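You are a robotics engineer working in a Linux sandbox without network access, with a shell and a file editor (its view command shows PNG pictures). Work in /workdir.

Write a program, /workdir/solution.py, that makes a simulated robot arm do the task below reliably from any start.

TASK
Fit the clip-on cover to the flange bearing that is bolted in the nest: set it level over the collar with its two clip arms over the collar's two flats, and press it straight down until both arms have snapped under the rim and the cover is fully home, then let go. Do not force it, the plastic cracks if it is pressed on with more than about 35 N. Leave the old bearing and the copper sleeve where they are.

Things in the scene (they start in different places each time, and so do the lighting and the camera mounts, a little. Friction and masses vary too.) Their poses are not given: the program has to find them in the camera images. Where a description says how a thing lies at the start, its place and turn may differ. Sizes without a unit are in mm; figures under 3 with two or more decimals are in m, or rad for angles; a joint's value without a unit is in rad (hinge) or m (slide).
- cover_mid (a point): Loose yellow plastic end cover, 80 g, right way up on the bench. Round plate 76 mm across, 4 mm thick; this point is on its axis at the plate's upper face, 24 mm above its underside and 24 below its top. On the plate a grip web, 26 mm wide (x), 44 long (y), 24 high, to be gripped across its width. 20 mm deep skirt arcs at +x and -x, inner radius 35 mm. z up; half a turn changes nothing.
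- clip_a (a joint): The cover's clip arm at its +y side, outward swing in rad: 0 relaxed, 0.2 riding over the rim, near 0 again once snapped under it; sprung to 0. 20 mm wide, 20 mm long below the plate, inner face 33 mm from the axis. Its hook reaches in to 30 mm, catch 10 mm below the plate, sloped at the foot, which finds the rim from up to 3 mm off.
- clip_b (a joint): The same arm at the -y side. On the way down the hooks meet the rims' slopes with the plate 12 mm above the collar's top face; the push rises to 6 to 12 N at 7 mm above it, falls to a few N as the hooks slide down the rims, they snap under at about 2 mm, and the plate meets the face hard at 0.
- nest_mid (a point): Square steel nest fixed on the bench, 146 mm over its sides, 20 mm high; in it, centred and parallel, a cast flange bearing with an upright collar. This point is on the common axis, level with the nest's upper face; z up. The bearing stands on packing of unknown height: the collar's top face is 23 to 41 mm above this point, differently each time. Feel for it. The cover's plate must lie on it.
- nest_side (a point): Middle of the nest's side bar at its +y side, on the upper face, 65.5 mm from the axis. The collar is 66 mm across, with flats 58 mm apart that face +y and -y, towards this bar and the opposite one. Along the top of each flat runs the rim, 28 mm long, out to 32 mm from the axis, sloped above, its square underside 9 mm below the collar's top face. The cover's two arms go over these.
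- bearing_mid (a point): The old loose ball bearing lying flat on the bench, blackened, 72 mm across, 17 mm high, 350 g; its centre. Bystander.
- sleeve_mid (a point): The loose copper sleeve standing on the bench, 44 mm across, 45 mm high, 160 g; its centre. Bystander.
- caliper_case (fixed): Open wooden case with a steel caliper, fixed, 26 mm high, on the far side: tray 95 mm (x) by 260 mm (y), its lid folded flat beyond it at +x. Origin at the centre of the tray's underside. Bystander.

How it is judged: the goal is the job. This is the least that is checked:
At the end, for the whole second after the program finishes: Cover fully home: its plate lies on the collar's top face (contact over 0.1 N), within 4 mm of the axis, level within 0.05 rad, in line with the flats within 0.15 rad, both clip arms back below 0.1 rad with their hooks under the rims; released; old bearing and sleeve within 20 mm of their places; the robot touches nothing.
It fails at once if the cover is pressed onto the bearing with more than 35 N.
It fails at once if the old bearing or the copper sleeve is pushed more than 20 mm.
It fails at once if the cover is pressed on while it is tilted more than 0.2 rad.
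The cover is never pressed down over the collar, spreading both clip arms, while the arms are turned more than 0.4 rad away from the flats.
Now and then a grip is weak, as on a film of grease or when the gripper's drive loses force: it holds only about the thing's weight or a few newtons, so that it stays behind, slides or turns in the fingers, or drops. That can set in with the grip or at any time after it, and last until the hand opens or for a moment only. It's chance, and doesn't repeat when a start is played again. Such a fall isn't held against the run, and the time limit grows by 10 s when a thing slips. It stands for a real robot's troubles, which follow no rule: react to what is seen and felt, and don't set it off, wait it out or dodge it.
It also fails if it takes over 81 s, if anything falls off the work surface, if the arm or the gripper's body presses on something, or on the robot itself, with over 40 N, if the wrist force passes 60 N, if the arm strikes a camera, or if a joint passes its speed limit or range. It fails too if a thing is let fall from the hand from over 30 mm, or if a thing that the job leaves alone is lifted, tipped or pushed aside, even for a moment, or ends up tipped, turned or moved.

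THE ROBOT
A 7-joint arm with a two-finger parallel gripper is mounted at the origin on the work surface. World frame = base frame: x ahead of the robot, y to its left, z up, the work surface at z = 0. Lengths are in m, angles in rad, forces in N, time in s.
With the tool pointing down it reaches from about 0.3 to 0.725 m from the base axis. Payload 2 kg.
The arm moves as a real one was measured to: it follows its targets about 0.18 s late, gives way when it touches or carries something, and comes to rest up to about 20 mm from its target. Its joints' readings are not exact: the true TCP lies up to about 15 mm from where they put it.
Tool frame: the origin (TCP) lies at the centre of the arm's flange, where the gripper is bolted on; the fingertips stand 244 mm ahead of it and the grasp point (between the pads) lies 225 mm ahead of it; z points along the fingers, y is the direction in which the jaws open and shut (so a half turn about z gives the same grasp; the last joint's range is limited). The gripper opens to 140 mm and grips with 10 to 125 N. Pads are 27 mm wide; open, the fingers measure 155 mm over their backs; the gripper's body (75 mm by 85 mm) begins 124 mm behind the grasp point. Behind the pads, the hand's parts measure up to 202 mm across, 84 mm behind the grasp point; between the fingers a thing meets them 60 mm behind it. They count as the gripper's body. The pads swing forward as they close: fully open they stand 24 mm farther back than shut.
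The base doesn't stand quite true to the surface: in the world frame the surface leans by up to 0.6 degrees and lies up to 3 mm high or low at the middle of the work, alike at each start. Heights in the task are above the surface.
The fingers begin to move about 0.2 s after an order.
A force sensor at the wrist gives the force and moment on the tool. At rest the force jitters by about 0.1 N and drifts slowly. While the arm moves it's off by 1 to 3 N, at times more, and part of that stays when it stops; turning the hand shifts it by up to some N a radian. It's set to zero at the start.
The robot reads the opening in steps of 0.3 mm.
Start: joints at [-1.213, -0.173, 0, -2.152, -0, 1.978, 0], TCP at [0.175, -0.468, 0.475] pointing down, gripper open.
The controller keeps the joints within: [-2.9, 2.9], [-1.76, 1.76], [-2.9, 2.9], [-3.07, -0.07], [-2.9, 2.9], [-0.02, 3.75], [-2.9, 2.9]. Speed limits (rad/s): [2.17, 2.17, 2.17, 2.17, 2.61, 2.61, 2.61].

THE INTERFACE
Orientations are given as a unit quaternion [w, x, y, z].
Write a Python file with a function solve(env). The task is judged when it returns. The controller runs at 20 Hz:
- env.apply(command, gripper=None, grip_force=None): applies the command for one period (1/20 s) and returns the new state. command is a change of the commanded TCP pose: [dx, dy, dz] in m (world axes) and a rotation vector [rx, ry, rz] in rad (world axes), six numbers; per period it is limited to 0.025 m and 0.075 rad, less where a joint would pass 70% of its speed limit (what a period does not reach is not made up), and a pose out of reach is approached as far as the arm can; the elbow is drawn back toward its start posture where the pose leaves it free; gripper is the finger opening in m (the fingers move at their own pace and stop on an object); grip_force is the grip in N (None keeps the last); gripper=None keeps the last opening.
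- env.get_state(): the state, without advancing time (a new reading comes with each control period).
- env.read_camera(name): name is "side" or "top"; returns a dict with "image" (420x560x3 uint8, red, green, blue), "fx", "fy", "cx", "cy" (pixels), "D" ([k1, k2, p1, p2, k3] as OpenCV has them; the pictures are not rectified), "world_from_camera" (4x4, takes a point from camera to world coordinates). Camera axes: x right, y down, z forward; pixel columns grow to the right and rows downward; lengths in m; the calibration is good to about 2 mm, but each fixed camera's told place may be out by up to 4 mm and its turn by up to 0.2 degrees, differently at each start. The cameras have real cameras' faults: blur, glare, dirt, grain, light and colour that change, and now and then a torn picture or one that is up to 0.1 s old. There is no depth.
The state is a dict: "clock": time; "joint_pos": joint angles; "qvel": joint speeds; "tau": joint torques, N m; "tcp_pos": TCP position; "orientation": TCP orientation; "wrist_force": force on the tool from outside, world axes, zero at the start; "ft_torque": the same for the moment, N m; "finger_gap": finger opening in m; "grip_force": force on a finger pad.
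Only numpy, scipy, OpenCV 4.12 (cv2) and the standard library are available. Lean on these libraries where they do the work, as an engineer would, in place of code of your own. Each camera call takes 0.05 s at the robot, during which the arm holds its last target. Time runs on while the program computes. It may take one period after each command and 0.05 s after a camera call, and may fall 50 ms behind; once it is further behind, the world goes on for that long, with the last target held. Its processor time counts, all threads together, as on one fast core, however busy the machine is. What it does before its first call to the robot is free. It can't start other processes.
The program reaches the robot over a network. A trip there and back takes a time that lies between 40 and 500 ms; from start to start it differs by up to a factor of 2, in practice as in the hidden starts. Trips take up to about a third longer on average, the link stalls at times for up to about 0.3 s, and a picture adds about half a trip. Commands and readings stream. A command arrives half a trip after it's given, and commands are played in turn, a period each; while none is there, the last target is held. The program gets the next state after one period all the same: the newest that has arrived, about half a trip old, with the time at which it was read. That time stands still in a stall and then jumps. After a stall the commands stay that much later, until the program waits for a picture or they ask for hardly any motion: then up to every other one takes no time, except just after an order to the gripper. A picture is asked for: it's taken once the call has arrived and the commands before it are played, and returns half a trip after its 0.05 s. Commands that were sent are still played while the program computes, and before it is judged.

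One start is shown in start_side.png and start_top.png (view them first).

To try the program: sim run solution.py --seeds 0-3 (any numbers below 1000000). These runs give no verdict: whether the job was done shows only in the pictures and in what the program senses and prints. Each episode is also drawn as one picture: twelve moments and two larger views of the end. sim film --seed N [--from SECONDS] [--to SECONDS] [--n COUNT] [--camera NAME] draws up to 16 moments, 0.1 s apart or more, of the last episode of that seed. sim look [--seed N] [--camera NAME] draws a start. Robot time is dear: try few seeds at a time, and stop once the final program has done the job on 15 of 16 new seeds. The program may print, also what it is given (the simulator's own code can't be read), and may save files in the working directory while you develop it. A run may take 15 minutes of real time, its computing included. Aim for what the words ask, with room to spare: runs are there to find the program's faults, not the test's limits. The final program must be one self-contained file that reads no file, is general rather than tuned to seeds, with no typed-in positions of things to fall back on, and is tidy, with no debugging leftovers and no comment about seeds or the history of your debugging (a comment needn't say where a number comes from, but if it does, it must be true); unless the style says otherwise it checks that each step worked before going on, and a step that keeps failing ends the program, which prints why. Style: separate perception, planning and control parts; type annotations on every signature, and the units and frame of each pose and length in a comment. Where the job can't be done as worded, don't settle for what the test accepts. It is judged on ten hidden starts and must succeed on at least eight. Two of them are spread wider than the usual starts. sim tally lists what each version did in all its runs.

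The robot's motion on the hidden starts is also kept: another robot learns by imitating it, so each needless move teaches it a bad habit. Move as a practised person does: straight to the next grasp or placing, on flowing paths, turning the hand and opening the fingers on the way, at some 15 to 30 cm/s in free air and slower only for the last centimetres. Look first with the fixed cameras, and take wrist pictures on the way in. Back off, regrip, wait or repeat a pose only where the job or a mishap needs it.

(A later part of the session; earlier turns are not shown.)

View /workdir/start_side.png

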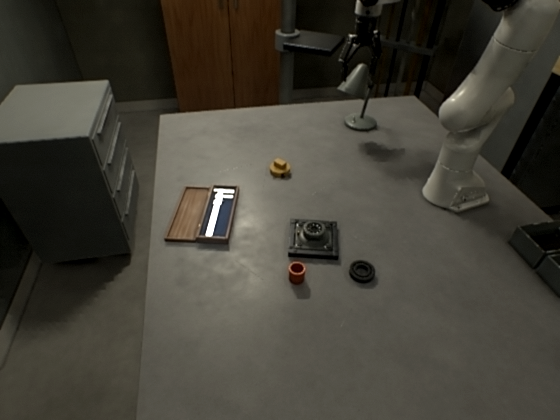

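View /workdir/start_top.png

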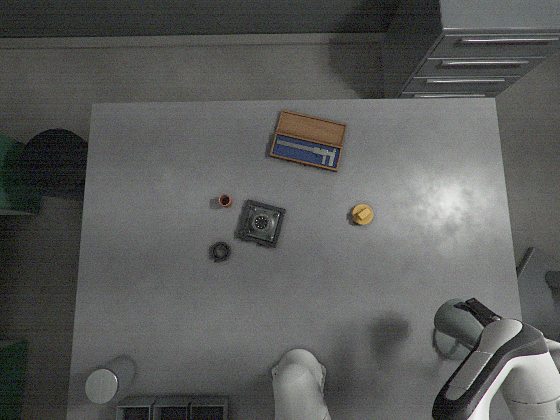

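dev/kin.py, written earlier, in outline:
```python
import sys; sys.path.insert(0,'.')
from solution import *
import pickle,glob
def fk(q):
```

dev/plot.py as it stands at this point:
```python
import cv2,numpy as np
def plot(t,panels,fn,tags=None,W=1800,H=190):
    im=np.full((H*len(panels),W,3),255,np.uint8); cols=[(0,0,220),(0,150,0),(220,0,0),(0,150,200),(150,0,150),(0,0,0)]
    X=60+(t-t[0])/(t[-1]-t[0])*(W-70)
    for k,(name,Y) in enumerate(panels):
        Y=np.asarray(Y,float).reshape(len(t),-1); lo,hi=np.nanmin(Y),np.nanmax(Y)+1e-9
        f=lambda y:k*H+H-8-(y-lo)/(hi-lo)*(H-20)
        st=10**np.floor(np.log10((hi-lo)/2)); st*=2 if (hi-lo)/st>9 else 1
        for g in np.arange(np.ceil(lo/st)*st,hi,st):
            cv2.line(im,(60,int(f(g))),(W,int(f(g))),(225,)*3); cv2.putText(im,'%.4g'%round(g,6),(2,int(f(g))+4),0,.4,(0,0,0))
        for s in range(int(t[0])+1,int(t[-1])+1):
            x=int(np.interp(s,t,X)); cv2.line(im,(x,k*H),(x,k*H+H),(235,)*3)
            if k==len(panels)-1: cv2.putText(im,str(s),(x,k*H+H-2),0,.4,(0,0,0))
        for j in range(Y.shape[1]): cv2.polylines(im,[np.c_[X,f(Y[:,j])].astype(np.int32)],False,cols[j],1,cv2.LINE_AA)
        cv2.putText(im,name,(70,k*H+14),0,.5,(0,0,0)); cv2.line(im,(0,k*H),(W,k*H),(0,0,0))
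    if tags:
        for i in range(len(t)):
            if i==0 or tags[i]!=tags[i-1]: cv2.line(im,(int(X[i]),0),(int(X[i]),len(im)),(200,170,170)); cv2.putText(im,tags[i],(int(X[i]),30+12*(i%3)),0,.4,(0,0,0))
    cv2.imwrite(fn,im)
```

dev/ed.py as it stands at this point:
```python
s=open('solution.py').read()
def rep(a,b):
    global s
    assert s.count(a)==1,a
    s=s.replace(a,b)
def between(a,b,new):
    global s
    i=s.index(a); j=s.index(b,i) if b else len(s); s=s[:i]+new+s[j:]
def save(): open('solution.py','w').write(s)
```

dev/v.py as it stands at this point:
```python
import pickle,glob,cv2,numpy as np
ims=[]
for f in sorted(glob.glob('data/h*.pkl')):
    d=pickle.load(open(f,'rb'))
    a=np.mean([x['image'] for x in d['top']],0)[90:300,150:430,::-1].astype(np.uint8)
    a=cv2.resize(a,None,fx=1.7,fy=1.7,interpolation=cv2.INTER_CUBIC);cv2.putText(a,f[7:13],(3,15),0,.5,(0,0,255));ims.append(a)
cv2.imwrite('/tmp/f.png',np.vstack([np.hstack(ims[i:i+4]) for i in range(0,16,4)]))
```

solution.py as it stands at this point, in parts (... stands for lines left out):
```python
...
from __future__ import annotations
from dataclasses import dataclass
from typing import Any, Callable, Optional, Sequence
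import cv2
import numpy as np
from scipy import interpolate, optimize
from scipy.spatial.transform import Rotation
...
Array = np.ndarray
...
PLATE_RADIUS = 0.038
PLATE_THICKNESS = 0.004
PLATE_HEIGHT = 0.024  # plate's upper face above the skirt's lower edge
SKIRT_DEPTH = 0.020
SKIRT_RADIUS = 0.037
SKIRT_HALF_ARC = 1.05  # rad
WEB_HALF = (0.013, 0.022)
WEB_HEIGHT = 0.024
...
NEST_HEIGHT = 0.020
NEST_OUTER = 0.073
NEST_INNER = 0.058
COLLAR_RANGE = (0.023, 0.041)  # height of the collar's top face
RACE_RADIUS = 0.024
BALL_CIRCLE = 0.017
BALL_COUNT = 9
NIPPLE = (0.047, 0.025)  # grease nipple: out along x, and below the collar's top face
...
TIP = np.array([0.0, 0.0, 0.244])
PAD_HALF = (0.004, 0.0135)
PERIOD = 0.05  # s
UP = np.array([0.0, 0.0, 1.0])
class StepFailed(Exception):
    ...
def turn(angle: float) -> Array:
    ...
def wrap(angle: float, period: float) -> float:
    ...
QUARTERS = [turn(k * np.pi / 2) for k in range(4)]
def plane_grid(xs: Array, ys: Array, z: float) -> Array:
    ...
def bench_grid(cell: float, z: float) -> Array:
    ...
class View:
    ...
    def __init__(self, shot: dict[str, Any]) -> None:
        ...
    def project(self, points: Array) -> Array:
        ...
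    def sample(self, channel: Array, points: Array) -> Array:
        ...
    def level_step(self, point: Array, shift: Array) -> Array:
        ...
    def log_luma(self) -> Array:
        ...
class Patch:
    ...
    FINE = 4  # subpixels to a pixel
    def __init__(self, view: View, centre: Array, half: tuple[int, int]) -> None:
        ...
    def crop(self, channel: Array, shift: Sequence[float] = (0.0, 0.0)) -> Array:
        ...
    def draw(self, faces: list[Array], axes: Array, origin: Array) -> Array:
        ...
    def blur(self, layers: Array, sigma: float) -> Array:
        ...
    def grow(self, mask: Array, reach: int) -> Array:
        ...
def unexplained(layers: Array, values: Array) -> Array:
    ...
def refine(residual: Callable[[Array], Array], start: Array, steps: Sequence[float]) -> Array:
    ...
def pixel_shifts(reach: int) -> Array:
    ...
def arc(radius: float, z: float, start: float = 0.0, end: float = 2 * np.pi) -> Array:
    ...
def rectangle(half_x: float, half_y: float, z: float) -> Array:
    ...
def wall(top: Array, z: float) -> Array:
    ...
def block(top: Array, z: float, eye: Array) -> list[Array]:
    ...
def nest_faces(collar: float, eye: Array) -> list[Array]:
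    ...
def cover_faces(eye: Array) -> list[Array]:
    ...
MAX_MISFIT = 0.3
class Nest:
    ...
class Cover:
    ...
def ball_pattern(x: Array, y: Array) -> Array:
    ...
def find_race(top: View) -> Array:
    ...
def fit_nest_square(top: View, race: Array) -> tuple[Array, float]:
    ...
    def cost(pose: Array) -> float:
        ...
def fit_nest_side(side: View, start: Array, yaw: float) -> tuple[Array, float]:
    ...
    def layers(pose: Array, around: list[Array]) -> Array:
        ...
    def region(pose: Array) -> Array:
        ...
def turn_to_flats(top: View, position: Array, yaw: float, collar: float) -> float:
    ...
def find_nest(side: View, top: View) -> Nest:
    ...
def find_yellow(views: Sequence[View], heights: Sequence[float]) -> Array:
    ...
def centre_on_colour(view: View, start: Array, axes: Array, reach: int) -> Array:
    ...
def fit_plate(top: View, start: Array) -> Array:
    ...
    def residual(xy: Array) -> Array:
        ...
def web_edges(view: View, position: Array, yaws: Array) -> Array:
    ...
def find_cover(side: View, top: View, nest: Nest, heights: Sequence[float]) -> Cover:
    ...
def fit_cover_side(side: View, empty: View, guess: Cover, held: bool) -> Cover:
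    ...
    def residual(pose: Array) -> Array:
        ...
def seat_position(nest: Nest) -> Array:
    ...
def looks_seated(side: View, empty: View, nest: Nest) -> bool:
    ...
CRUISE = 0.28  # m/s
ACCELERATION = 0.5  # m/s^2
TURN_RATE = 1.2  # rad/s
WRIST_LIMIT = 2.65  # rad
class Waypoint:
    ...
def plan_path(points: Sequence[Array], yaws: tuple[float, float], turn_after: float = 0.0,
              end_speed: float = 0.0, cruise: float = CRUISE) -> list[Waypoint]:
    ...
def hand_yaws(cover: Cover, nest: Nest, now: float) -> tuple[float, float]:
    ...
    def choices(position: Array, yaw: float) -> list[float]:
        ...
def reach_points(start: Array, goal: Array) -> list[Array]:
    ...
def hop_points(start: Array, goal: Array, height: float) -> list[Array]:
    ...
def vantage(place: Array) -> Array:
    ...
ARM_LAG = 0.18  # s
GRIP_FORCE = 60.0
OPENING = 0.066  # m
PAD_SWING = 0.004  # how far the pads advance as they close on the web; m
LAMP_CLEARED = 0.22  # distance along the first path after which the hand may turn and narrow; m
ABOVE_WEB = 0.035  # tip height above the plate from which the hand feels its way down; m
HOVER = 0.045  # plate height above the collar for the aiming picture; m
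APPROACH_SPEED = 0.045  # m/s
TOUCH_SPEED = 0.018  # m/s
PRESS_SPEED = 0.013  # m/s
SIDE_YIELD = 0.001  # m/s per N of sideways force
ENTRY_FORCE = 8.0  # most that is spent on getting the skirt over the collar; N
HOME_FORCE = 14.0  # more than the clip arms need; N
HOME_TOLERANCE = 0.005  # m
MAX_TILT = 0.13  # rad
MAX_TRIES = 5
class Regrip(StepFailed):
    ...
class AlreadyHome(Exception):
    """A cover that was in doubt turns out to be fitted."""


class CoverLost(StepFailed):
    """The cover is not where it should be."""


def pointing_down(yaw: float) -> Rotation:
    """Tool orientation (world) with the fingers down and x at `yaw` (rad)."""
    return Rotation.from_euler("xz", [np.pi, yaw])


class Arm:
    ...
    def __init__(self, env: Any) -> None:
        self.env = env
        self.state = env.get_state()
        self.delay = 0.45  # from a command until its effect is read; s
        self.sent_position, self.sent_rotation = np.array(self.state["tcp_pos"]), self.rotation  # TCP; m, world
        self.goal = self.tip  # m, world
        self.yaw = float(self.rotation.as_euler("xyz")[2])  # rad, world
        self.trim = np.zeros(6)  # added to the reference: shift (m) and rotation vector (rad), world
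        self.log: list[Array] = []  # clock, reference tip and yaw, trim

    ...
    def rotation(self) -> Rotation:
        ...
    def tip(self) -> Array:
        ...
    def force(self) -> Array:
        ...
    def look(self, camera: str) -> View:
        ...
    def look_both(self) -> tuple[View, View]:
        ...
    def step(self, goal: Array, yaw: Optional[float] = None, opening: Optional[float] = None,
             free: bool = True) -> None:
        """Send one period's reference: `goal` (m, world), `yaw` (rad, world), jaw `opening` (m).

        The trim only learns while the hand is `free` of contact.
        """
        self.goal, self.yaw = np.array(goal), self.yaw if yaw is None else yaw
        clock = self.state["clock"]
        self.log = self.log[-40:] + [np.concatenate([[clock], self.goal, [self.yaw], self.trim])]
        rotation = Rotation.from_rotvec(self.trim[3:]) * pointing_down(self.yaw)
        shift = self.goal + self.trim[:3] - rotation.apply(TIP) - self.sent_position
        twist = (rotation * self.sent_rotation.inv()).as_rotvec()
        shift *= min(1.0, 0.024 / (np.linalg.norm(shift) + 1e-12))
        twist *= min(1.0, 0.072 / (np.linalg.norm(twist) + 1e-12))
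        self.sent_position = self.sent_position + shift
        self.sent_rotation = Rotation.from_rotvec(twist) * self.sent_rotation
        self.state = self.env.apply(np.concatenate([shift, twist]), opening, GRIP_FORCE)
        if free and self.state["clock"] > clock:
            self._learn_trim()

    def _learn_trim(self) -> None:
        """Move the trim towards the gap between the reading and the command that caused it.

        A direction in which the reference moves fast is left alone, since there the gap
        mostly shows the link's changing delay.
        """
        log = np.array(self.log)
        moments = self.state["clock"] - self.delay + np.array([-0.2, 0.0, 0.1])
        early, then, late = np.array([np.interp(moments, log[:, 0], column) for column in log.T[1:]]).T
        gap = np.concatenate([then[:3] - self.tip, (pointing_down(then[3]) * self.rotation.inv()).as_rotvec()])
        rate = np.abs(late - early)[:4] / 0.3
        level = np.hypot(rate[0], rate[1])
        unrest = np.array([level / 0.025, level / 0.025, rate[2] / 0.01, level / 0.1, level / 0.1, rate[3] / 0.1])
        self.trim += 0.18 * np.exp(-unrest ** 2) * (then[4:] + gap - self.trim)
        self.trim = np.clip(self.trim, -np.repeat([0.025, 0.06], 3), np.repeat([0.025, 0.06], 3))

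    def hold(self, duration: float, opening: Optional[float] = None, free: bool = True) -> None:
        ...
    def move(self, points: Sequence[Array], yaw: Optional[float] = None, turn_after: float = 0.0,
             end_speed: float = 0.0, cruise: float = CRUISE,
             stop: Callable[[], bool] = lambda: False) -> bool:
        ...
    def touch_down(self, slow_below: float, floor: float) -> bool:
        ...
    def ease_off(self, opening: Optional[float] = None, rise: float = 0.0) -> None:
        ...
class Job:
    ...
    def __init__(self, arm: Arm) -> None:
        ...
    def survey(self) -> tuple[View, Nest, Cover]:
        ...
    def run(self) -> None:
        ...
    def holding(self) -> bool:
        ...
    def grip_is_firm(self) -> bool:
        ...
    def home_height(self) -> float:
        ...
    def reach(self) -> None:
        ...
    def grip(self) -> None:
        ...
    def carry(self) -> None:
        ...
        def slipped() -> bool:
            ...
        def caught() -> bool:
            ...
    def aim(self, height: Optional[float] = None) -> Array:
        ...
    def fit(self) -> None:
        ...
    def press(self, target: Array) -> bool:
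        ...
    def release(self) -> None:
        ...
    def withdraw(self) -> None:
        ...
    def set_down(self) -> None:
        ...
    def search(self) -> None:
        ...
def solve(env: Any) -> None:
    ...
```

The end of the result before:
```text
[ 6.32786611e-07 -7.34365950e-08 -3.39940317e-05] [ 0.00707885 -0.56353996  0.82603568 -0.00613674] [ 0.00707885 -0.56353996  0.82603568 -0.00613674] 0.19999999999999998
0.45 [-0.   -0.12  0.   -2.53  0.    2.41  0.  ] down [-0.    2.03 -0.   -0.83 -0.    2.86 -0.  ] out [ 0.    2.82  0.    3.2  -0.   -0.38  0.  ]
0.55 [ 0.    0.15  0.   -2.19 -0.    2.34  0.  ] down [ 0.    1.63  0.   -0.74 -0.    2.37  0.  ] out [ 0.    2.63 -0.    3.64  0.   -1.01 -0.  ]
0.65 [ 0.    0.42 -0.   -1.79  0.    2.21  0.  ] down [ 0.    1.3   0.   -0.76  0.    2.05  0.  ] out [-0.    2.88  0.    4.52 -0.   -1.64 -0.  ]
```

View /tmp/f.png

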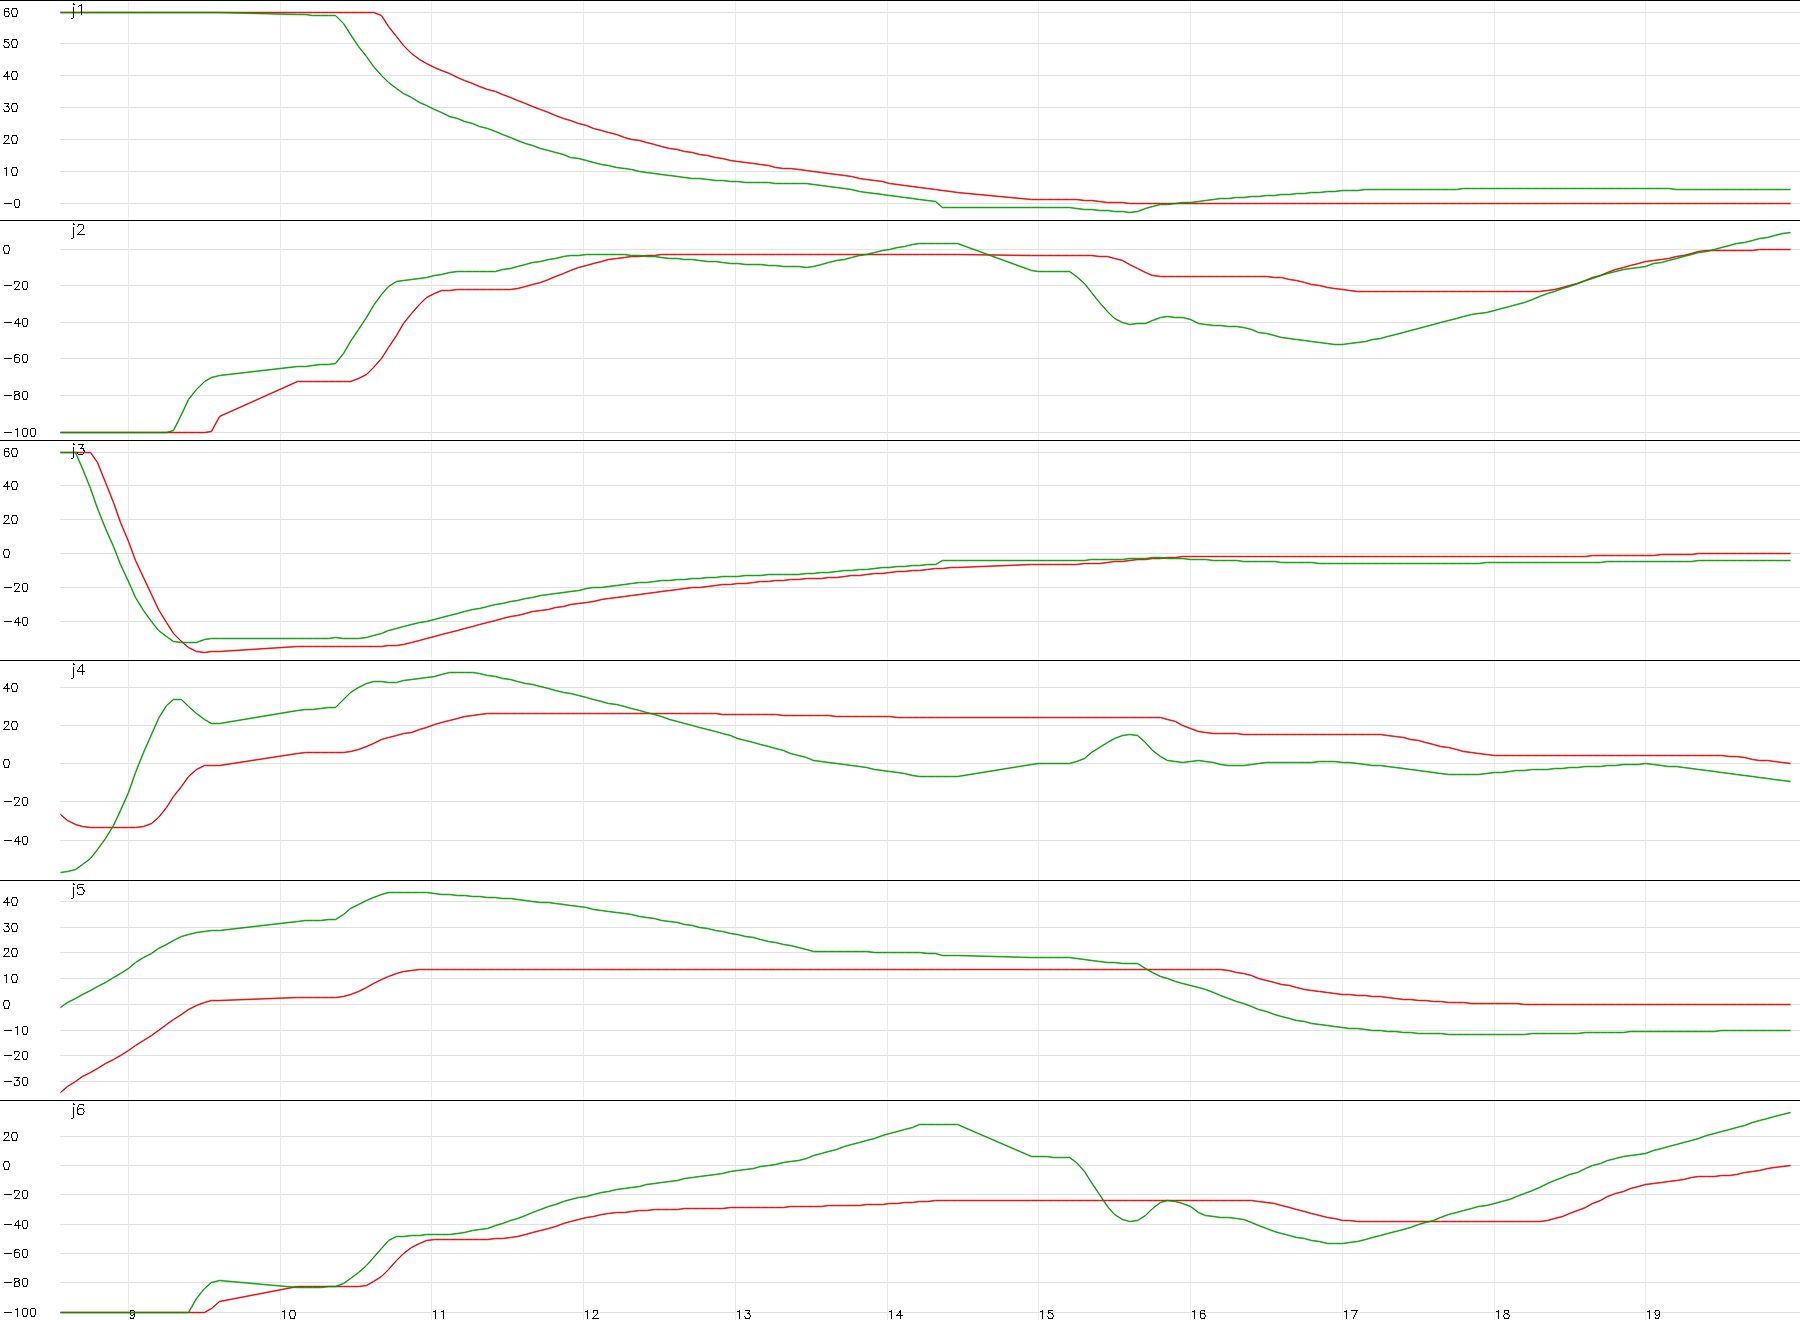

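```bash
cd /workdir; cat > dev/id.py <<'E'
from kin import *
np.set_printoptions(precision=3,suppress=True,linewidth=200)
fs=sorted(glob.glob('data/rb_*.pkl')); D=[]
for n,f in enumerate(fs):
    S=series(f); t=S['t']; ok=np.r_[True,np.diff(t)>0]
    qd=np.gradient(S['q'][ok],t[ok],axis=0); qdd=np.gradient(qd,t[ok],axis=0); T=t[ok]
    qt=np.array([np.interp(T-S['trip']-.05,t,c) for c in S['qt'].T]).T
    good=np.convolve(np.abs(np.r_[0,np.diff(T)]-.05)>.03,np.ones(15),'same')==0
    M=np.array([l[2]['ft_torque'] for l in S['L']])[ok]
    for i in np.where(good&(np.abs(qd).max(1)<.35)&(np.abs(qdd).max(1)<1))[0]:
        J=fk(S['q'][ok][i])[2]; F=S['F'][ok][i]
        if np.linalg.norm(F)<2: W=np.r_[0,0,-.8*(S['gap'][ok][i]<.03),0,0,0]
        else: W=np.r_[F,M[i]+np.cross([0,0,.07],F)]
        D.append((n,qt[i]-S['q'][ok][i],qd[i],J,J.T@W,S['q'][ok][i]))
n,e,qd,J,ext,q=[np.array(x) for x in zip(*D)]; print(len(n))
mv=np.abs(qd)>.006
def torque(p):
    Kq,kx,kr,Dq,dx,dr=p[:7],p[7],p[8],p[9:16],p[16],p[17]
    w=np.einsum('nij,nj->ni',J,e)*np.repeat([kx,kr],3)-np.einsum('nij,nj->ni',J,qd)*np.repeat([dx,dr],3)
    return Kq*e-Dq*qd+np.einsum('nij,ni->nj',J,w)+ext
p0=np.r_[40,30,50,25,35,25,10,400,15,4,6,5,5,3,2,1,37,2,np.ones(7)*.5,np.zeros(7)]
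def res(p): return np.r_[(torque(p)-p[18:25]*np.sign(qd)-p[25:])[mv],(p[:18]/p0[:18]-1)*3]
print('nominal')
T=torque(p0)
for j in range(7): print(j+1,[ (round(np.median(T[m,j]),2),round(1.48*np.median(abs(T[m,j]-np.median(T[m,j]))),2)) for m in (qd[:,j]>.006,qd[:,j]<-.006)])
r=optimize.least_squares(res,p0,loss='soft_l1',f_scale=.1); p=r.x; print(p[:9],p[9:18],p[18:25],p[25:],sep='\n')
T=torque(p)
for j in range(7): print(j+1,[ (round(np.median(T[m,j]),2),round(1.48*np.median(abs(T[m,j]-np.median(T[m,j]))),2)) for m in (qd[:,j]>.006,qd[:,j]<-.006)])
for k in range(len(fs)): print(k,np.array([[np.median(T[(n==k)&(s*qd[:,j]>.006),j]) for s in (1,-1)] for j in (1,3,5)]).ravel())
im=np.full((900,1600,3),255,np.uint8)
for j in range(7):
    for a,b in zip(qd[:,j],T[:,j]): cv2.circle(im,(int(j%4*400+200+np.clip(a,-.1,.1)*1900),int(j//4*450+225-np.clip(b,-2.2,2.2)*100)),1,(0,0,0))
cv2.imwrite('/tmp/f.png',im)
E
python3 dev/id.py 2>&1 | sed 's/np.float64//g'
```

View /tmp/f.png

```text
numpy/_core/fromnumeric.py:3860: RuntimeWarning: Mean of empty slice.
  return _methods._mean(a, axis=axis, dtype=dtype,
numpy/_core/_methods.py:144: RuntimeWarning: invalid value encountered in scalar divide
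  ret = ret.dtype.type(ret / rcount)
2793
nominal
1 [((0.04), (0.29)), ((-0.21), (0.32))]
2 [((-0.07), (0.46)), ((-2.78), (1.01))]
3 [((-0.12), (0.32)), ((0.07), (0.42))]
4 [((1.99), (0.39)), ((-0.11), (0.2))]
5 [((0.48), (0.3)), ((-0.78), (0.38))]
6 [((0.71), (0.19)), ((-0.56), (0.06))]
7 [((0.5), (0.03)), ((-0.48), (0.11))]
[ -2.888  22.155  -3.166  24.986   0.529  16.39    3.441 275.841   4.866]
[ 0.187  4.897 -0.725  6.218 -0.362  1.96   0.848 29.315  0.668]
[ 0.076  1.289 -0.086  0.762  0.03   0.337  0.143]
[-0.047 -1.256 -0.035  0.619 -0.011  0.018  0.008]
1 [((0.03), (0.08)), ((-0.13), (0.07))]
2 [((0.04), (0.32)), ((-2.55), (1.1))]
3 [((-0.12), (0.07)), ((0.05), (0.1))]
4 [((1.36), (0.32)), ((-0.15), (0.22))]
5 [((0.03), (0.04)), ((-0.04), (0.03))]
6 [((0.35), (0.11)), ((-0.34), (0.03))]
7 [((0.15), (0.01)), ((-0.13), (0.04))]
0 [-0.152 -2.433  1.624 -0.096  0.356 -0.352]
1 [-0.018 -2.311  1.266 -0.069  0.415 -0.246]
2 [ 0.119 -2.274  2.427 -0.148  0.335    nan]
3 [-0.023 -3.832  1.346 -0.166  0.226 -0.401]
4 [ 0.148 -1.904  1.358 -0.283  0.305 -0.342]
5 [ 0.011 -2.872  2.467  0.142  0.455 -0.263]
6 [ 0.075 -2.535  1.367 -0.093  0.358 -0.307]
7 [ 0.08  -2.388  1.27  -0.246  0.332 -0.265]
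8 [-0.024 -2.54   1.29  -0.05   0.326 -0.293]
9 [ 0.15  -2.844  1.281 -0.156  0.301 -0.357]
10 [ 0.192 -2.678  2.325 -0.137  0.394 -0.182]
11 [ 0.074 -2.117  1.419 -0.234  0.457 -0.243]
```

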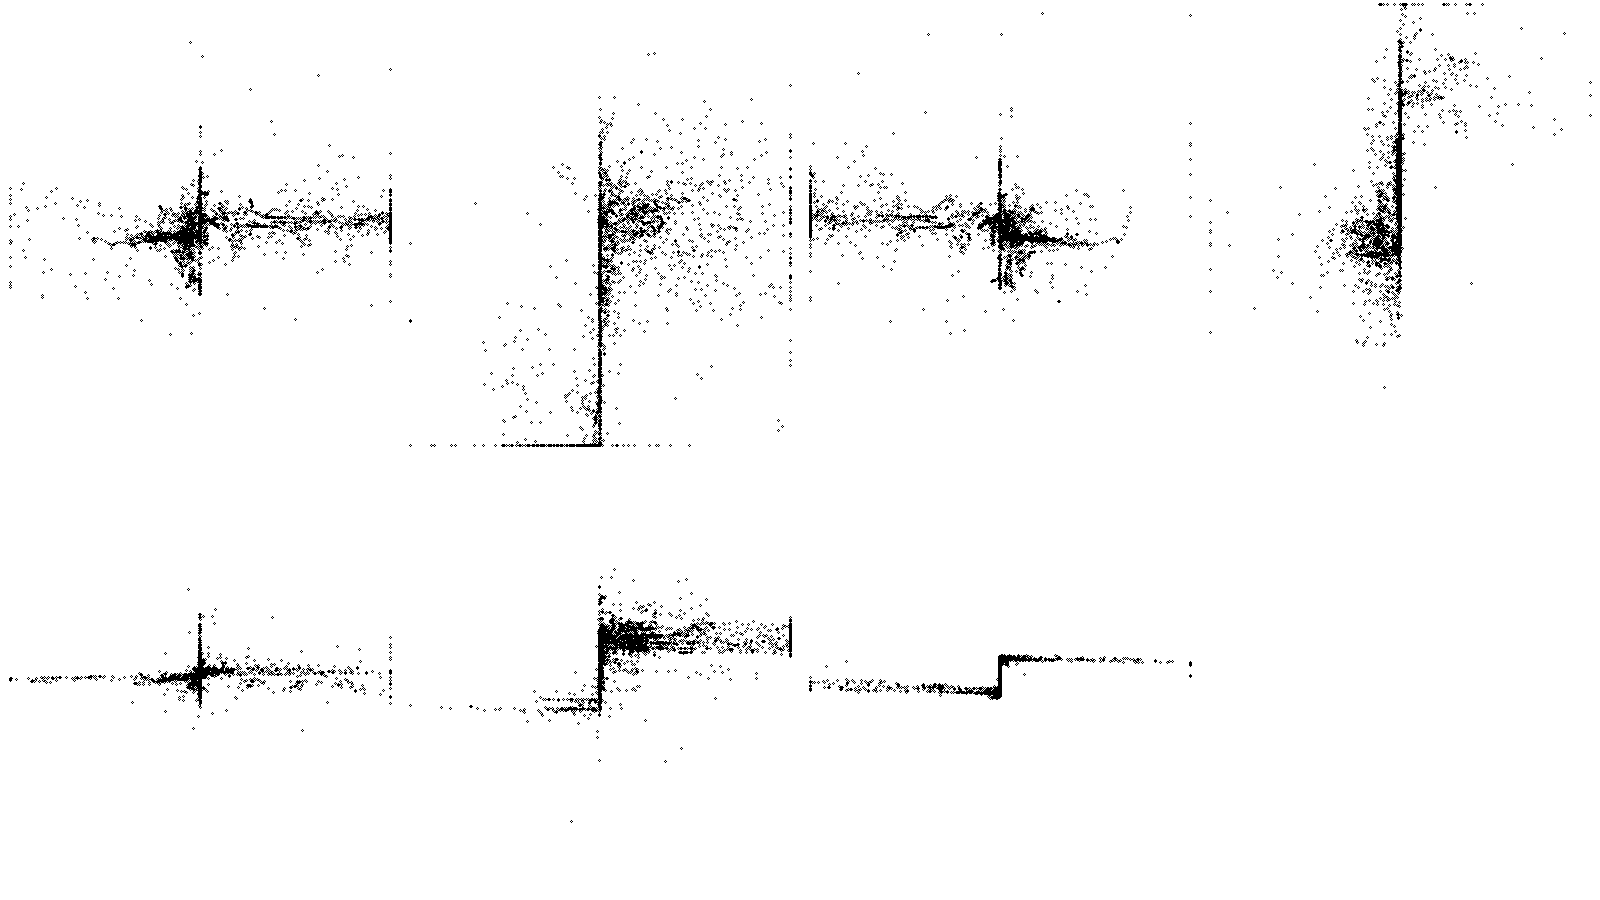

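```bash
cd /workdir; cat > dev/plant.py <<'E'
from kin import *
from collections import deque
Kq=np.diag([40,30,50,25,35,25,10.]);Kx=np.diag([400.]*3+[15]*3);Dq=np.diag([4,6,5,5,3,2,1.]);Dx=np.diag([37.]*3+[2]*3)
HI=np.array([.25,0,.25,2.0,.55,.65,.5]);LO=np.array([-.25,-2.6,-.25,-.1,-.65,-.56,-.5])
Mq=np.diag([1.2,2.,1.,1.,.15,.15,.08]); Q0=np.array([-1.213,-.173,0,-2.152,0,1.978,0])
class Plant:
    def __init__(s,trip=.25,fr=1.,q=Q0):
        s.q=q.copy();s.qt=q.copy();s.v=np.zeros(7);s.t=0;s.trip=trip;s.P,s.R,_=fk(q);s.n=round(trip/.05);s.cq=deque([None]*s.n);s.H=[];s.fr=fr;s.f=np.zeros(7);s.tick(None)
    def tick(s,c):
        if c is not None:
            s.P=s.P+c[:3];s.R=Rotation.from_rotvec(c[3:]).as_matrix()@s.R
            J=fk(s.qt)[2]; s.qt+=.03*(np.eye(7)-np.linalg.pinv(J)@J)@(Q0-s.qt)
            for _ in range(2):
                p,R,J=fk(s.qt); s.qt+=np.linalg.pinv(J)@np.r_[s.P-p,Rotation.from_matrix(s.R@R.T).as_rotvec()]
        J=fk(s.q)[2];K=Kq+J.T@Kx@J;D=Dq+J.T@Dx@J;h=.025; mid=(HI+LO)/2; w=(HI-LO)/2*s.fr
        for _ in range(2):
            A=Mq/h+D+h*K; b=Mq@s.v/h+K@(s.qt-s.q)-mid; v=s.v.copy()
            for it in range(12):
                for j in range(7):
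                    r=b[j]-A[j]@v+A[j,j]*v[j]; v[j]=np.sign(r)*max(abs(r)-w[j],0)/A[j,j]
            s.v=v;s.q=s.q+h*v
        s.t+=.05;p,R,_=fk(s.q)
        s.st=dict(clock=s.t,joint_pos=s.q.copy(),tcp_pos=p,orientation=Rotation.from_matrix(R).as_quat(scalar_first=True),wrist_force=np.zeros(3),finger_gap=.023,grip_force=60)
    def get_state(s): return s.st
    def apply(s,c,g=None,f=None): s.cq.append(np.array(c));s.tick(s.cq.popleft());return s.st
    def pause(s):
        for _ in range(s.n+4): s.cq.append(None); s.tick(s.cq.popleft())
if __name__=='__main__':
    np.set_printoptions(precision=2,suppress=True)
    for r in (.42,.55,.68):
        x=np.array([0,.3,0,-2.2,0,2.5,0.])
        for _ in range(20):
            p,R,J=fk(x); x+=np.linalg.pinv(J)@np.r_[[r,0,.31]-p,(pointing_down(0)*Rotation.from_matrix(R).inv()).as_rotvec()]
        C=J@np.linalg.inv(Kq+J.T@Kx@J); C[0]-=.244*C[4]
        print(r,'\n',(C*(HI-LO)/2)[[0,2,4]][:,[1,3,5]]*1e3,'bias',(C@(HI+LO)/2)[[0,2,4]]*1e3)
    from plot import plot
    S=series('data/rb_0fcd5f.pkl'); P=Plant(.25); o=[]; cams={i[3] for i in S['I'][2:]}
    for k,l in enumerate(S['L']):
        if k in cams: P.pause()
        st=P.apply(l[0]); tp=lambda s:s['tcp_pos']+Rotation.from_quat(s['orientation'],scalar_first=True).apply(TIP); o.append(np.r_[tp(st),tp(l[2])])
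    o=np.array(o)*1e3; m=(S['t']>4)&(S['t']<19)
    plot(S['t'][m],[('x',o[m][:,[0,3]].clip(560,600)),('x',o[m][:,[0,3]].clip(495,525)),('y',o[m][:,[1,4]].clip(-80,-50)),('z',o[m][:,[2,5]].clip(0,120))],'/tmp/f.png')
E
python3 dev/plant.py
```

View /tmp/f.png

```text
0.42 
 [[  1.87   3.31   3.26]
 [ -3.92   1.37  -0.79]
 [  6.09   1.76 -11.79]] bias [ 1.37  5.1  -5.38]
0.55 
 [[  2.48   3.71   3.36]
 [ -3.78   1.05  -0.74]
 [  2.97   0.83 -12.1 ]] bias [ 1.13  4.68 -3.12]
0.68 
 [[  2.79   3.95   3.54]
 [ -3.37   0.96  -0.68]
 [  0.63  -0.68 -12.1 ]] bias [ 1.05  4.19 -2.14]
```

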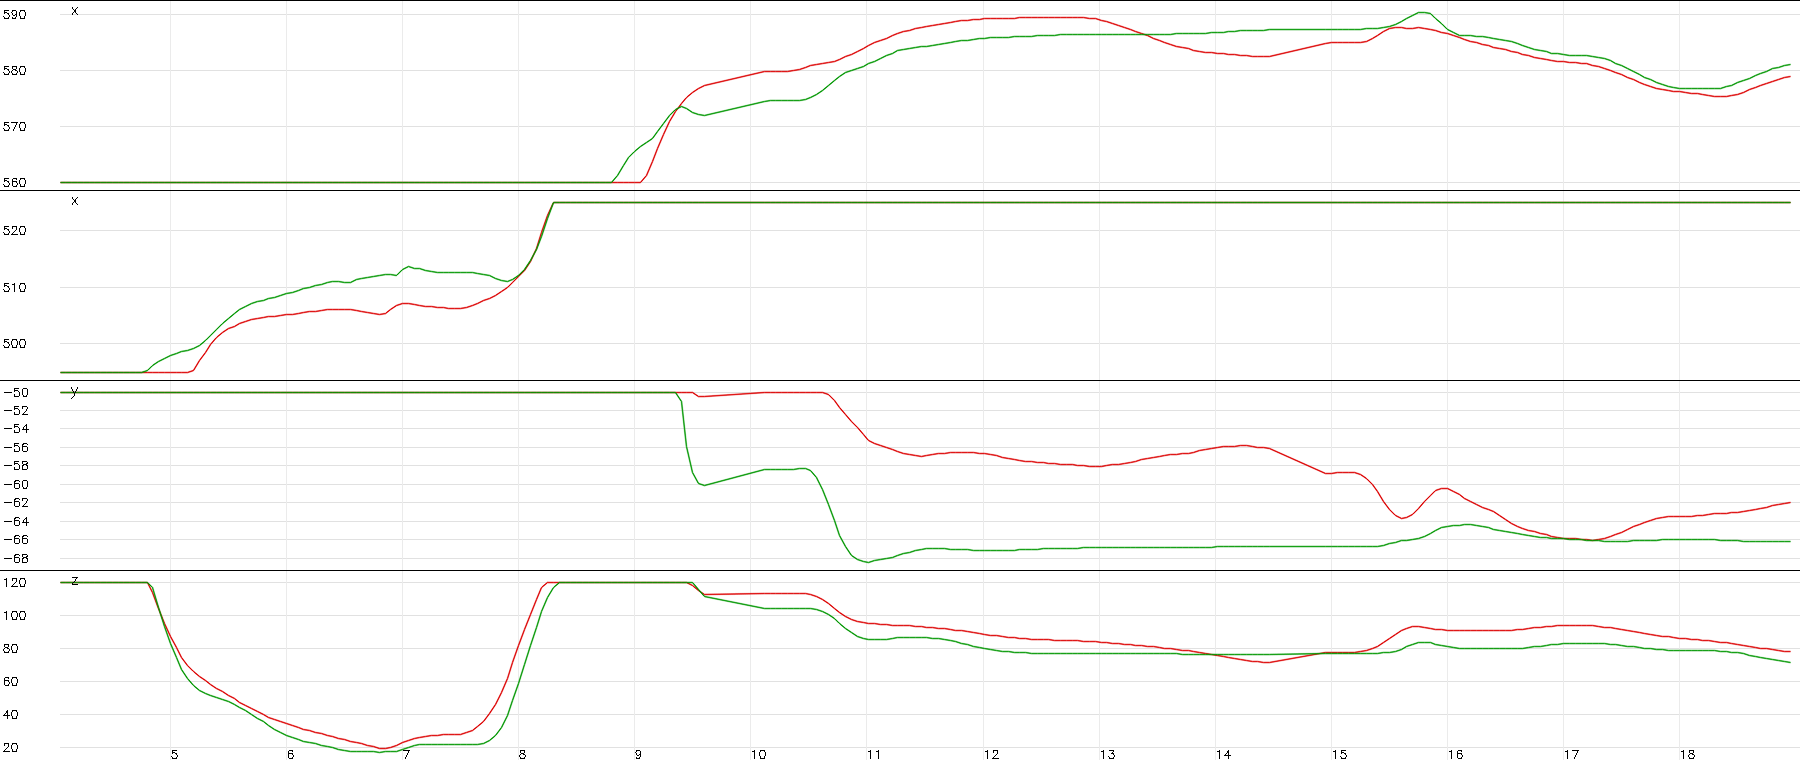

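```bash
cd /workdir; python3 - <<'E'
import sys; sys.path.insert(0,'dev')
from ed import *
rep('''def pointing_down''','''# Friction holds the shoulder, elbow and wrist pitch joints back. JOINT_RATES is how far each
# turns (rad) per m outward and upward; JOINT_DRAG is what each then lacks, as a shift of the
# tip outward and upward (m) and a pitch (rad), and SAG is the same for the arm's weight.
JOINT_RATES = np.array([[2.63, -1.63], [3.64, 0.74], [-1.0, -2.37]])
JOINT_DRAG = np.array([[0.0025, -0.0038, 0.003], [0.0037, 0.0010, 0.001], [0.0034, -0.0007, -0.012]])
SAG = np.array([0.001, 0.004, -0.003])
PAR = dict(gain=.18, delta=.002, comp=.9, lv=.025)


def pointing_down''')
rep("        self.log: list","        self.senses = np.zeros(3)  # which way each pitch joint last turned, -1 to 1\n        self.aimed = self.goal  # the last reference with its trim; m, world\n        self.log: list")
rep('''        rotation = Rotation.from_rotvec(self.trim[3:]) * pointing_down(self.yaw)
        shift = self.goal + self.trim[:3] - rotation''','''        lead = self.trim + self._friction_lead(self.goal + self.trim[:3])
        rotation = Rotation.from_rotvec(lead[3:]) * pointing_down(self.yaw)
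        shift = self.goal + lead[:3] - rotation''')
rep('''    def _learn_trim''','''    def _friction_lead(self, aimed: Array) -> Array:
        """Shift (m) and rotation vector (rad), world, that make up for friction on the way to `aimed` (m, world)."""
        rise, reach = aimed[2] - self.aimed[2], np.linalg.norm(aimed[:2]) - np.linalg.norm(self.aimed[:2])
        self.aimed = aimed
        self.senses = np.clip(self.senses + np.clip(JOINT_RATES @ [reach, rise] / PAR['delta'], -0.7, 0.7), -1, 1)
        outward, upward, pitch = SAG + PAR['comp'] * self.senses @ JOINT_DRAG
        axes = turn(np.arctan2(aimed[1], aimed[0]))
        return np.concatenate([axes @ [outward, 0.0, upward], axes @ [0.0, pitch, 0.0]])

    def _learn_trim''')
rep("self.trim += 0.18 *","self.trim += PAR['gain'] *")
rep("level / 0.025, level / 0.025","level / PAR['lv'], level / PAR['lv']")
save()
E
cat > dev/ctl.py <<'E'
from plant import *
import solution as so, multiprocessing as mp
np.set_printoptions(precision=2,suppress=True,linewidth=200)
def trial(a):
    seed,par=a; so.PAR.update(par); g=np.random.default_rng(seed); trip=g.choice([.2,.25,.3]); P=Plant(trip,g.uniform(.9,1.15)); arm=Arm(P); arm.delay=trip+.05+par.get('lag',.16)+g.uniform(-.04,.04)
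    c=np.array([g.uniform(.38,.6),g.choice([-1,1])*g.uniform(.17,.37),.024]); n=np.array([g.uniform(.45,.64),g.uniform(-.1,.1),.055])
    for p in plan_path(reach_points(arm.goal,c+.035*UP),(arm.yaw,-1.2+g.uniform(-1,1)),.22,.045): arm.step(p.tip,p.yaw)
    arm.touch_down(.024,.017); e0=(arm.tip-c)[:2]; arm.ease_off(0,.002); arm.hold(.5,free=False)
    H=par.get('hover',.045); hover=n+H*UP+par.get('out',0)*n*[1,1,0]/np.linalg.norm(n[:2])
    arm.move(hop_points(arm.goal,hover,hover[2]+.035),-1.57+g.uniform(-.5,.5),.04); arm.hold(.25); P.pause(); arm.state=P.get_state(); t0=P.t; e1=arm.tip-hover
    tg=n+[g.normal(1.5,6)*1e-3,g.normal(-6,6)*1e-3,0]; entry=tg+par.get('entry',.028)*UP
    arm.move([arm.goal,entry+par.get('bow',.6)*(arm.goal[2]-entry[2])*UP,entry],end_speed=.013,cruise=par.get('cr',.06))
    while arm.tip[2]>n[2]+.0195:
        arm.step(arm.goal-.013*np.interp(np.linalg.norm((arm.tip-tg)[:2]),[.001,.0025],[1,par.get('slow',.15)])*.05*UP)
    return np.r_[e0*1e3,e1*1e3,(arm.tip-tg)[:2]*1e3,P.t-t0]
if __name__=='__main__':
  base=dict(so.PAR)
  with mp.Pool(4) as pool:
    for v in eval(sys.argv[1]):
        r=np.array(pool.map(trial,[(s,{**base,**v}) for s in range(24)])); print(v,'rms',np.sqrt((r**2).mean(0)),'max',abs(r).max(0)[-3:],'mean',r.mean(0)[-3:-1],flush=True)
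E
OPENBLAS_NUM_THREADS=1 python3 dev/ctl.py "[dict(comp=0),{},dict(comp=.7),dict(comp=1),dict(delta=.004),dict(delta=.001),dict(gain=.1),dict(gain=.06),dict(out=.005),dict(slow=.5),dict(hover=.055,entry=.035),dict(lv=.05),dict(cr=.035)]"
```

```text
{'comp': 0} rms [2.43 1.87 5.11 3.66 4.96 1.23 1.44 2.59] max [2.62 6.03 3.3 ] mean [0.33 0.17]
{} rms [2.76 2.31 5.7  3.81 4.7  1.93 1.39 2.54] max [6.39 3.88 3.3 ] mean [-0.67  0.32]
{'comp': 0.7} rms [2.68 2.2  5.56 3.83 4.46 1.64 0.97 2.55] max [4.69 2.4  3.2 ] mean [-0.21 -0.  ]
{'comp': 1} rms [2.9  2.47 5.88 3.79 4.88 1.84 1.19 2.47] max [4.75 3.97 3.4 ] mean [-0.66  0.29]
{'delta': 0.004} rms [2.64 2.41 6.33 3.79 4.67 1.86 1.23 2.5 ] max [4.92 3.76 3.05] mean [-0.16  0.25]
{'delta': 0.001} rms [2.64 2.33 5.59 3.83 4.74 1.93 1.43 2.61] max [5.79 4.01 3.35] mean [-1.    0.39]
{'gain': 0.1} rms [2.61 3.07 5.66 3.41 4.38 1.28 0.83 2.38] max [3.66 2.73 3.25] mean [-0.45 -0.04]
{'gain': 0.06} rms [2.83 3.49 4.98 2.95 4.18 0.98 0.87 2.42] max [2.22 2.38 3.4 ] mean [-0.31 -0.39]
{'out': 0.005} rms [2.76 2.31 5.65 3.71 4.77 1.61 0.79 2.39] max [4.54 2.28 3.05] mean [-0.38  0.12]
{'slow': 0.5} rms [2.76 2.31 5.7  3.81 4.7  1.68 1.81 2.09] max [6.02 7.86 2.7 ] mean [0.01 0.15]
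{'hover': 0.055, 'entry': 0.035} rms [2.76 2.31 5.74 3.99 4.48 0.76 0.75 3.37] max [2.   3.   4.55] mean [-0.07 -0.01]
{'lv': 0.05} rms [3.02 2.62 5.5  3.73 5.11 2.02 1.16 2.52] max [6.32 3.34 3.35] mean [-0.89  0.08]
{'cr': 0.035} rms [2.76 2.31 5.7  3.81 4.7  1.48 1.14 2.5 ] max [4.5  3.75 3.35] mean [-0.16 -0.13]
```

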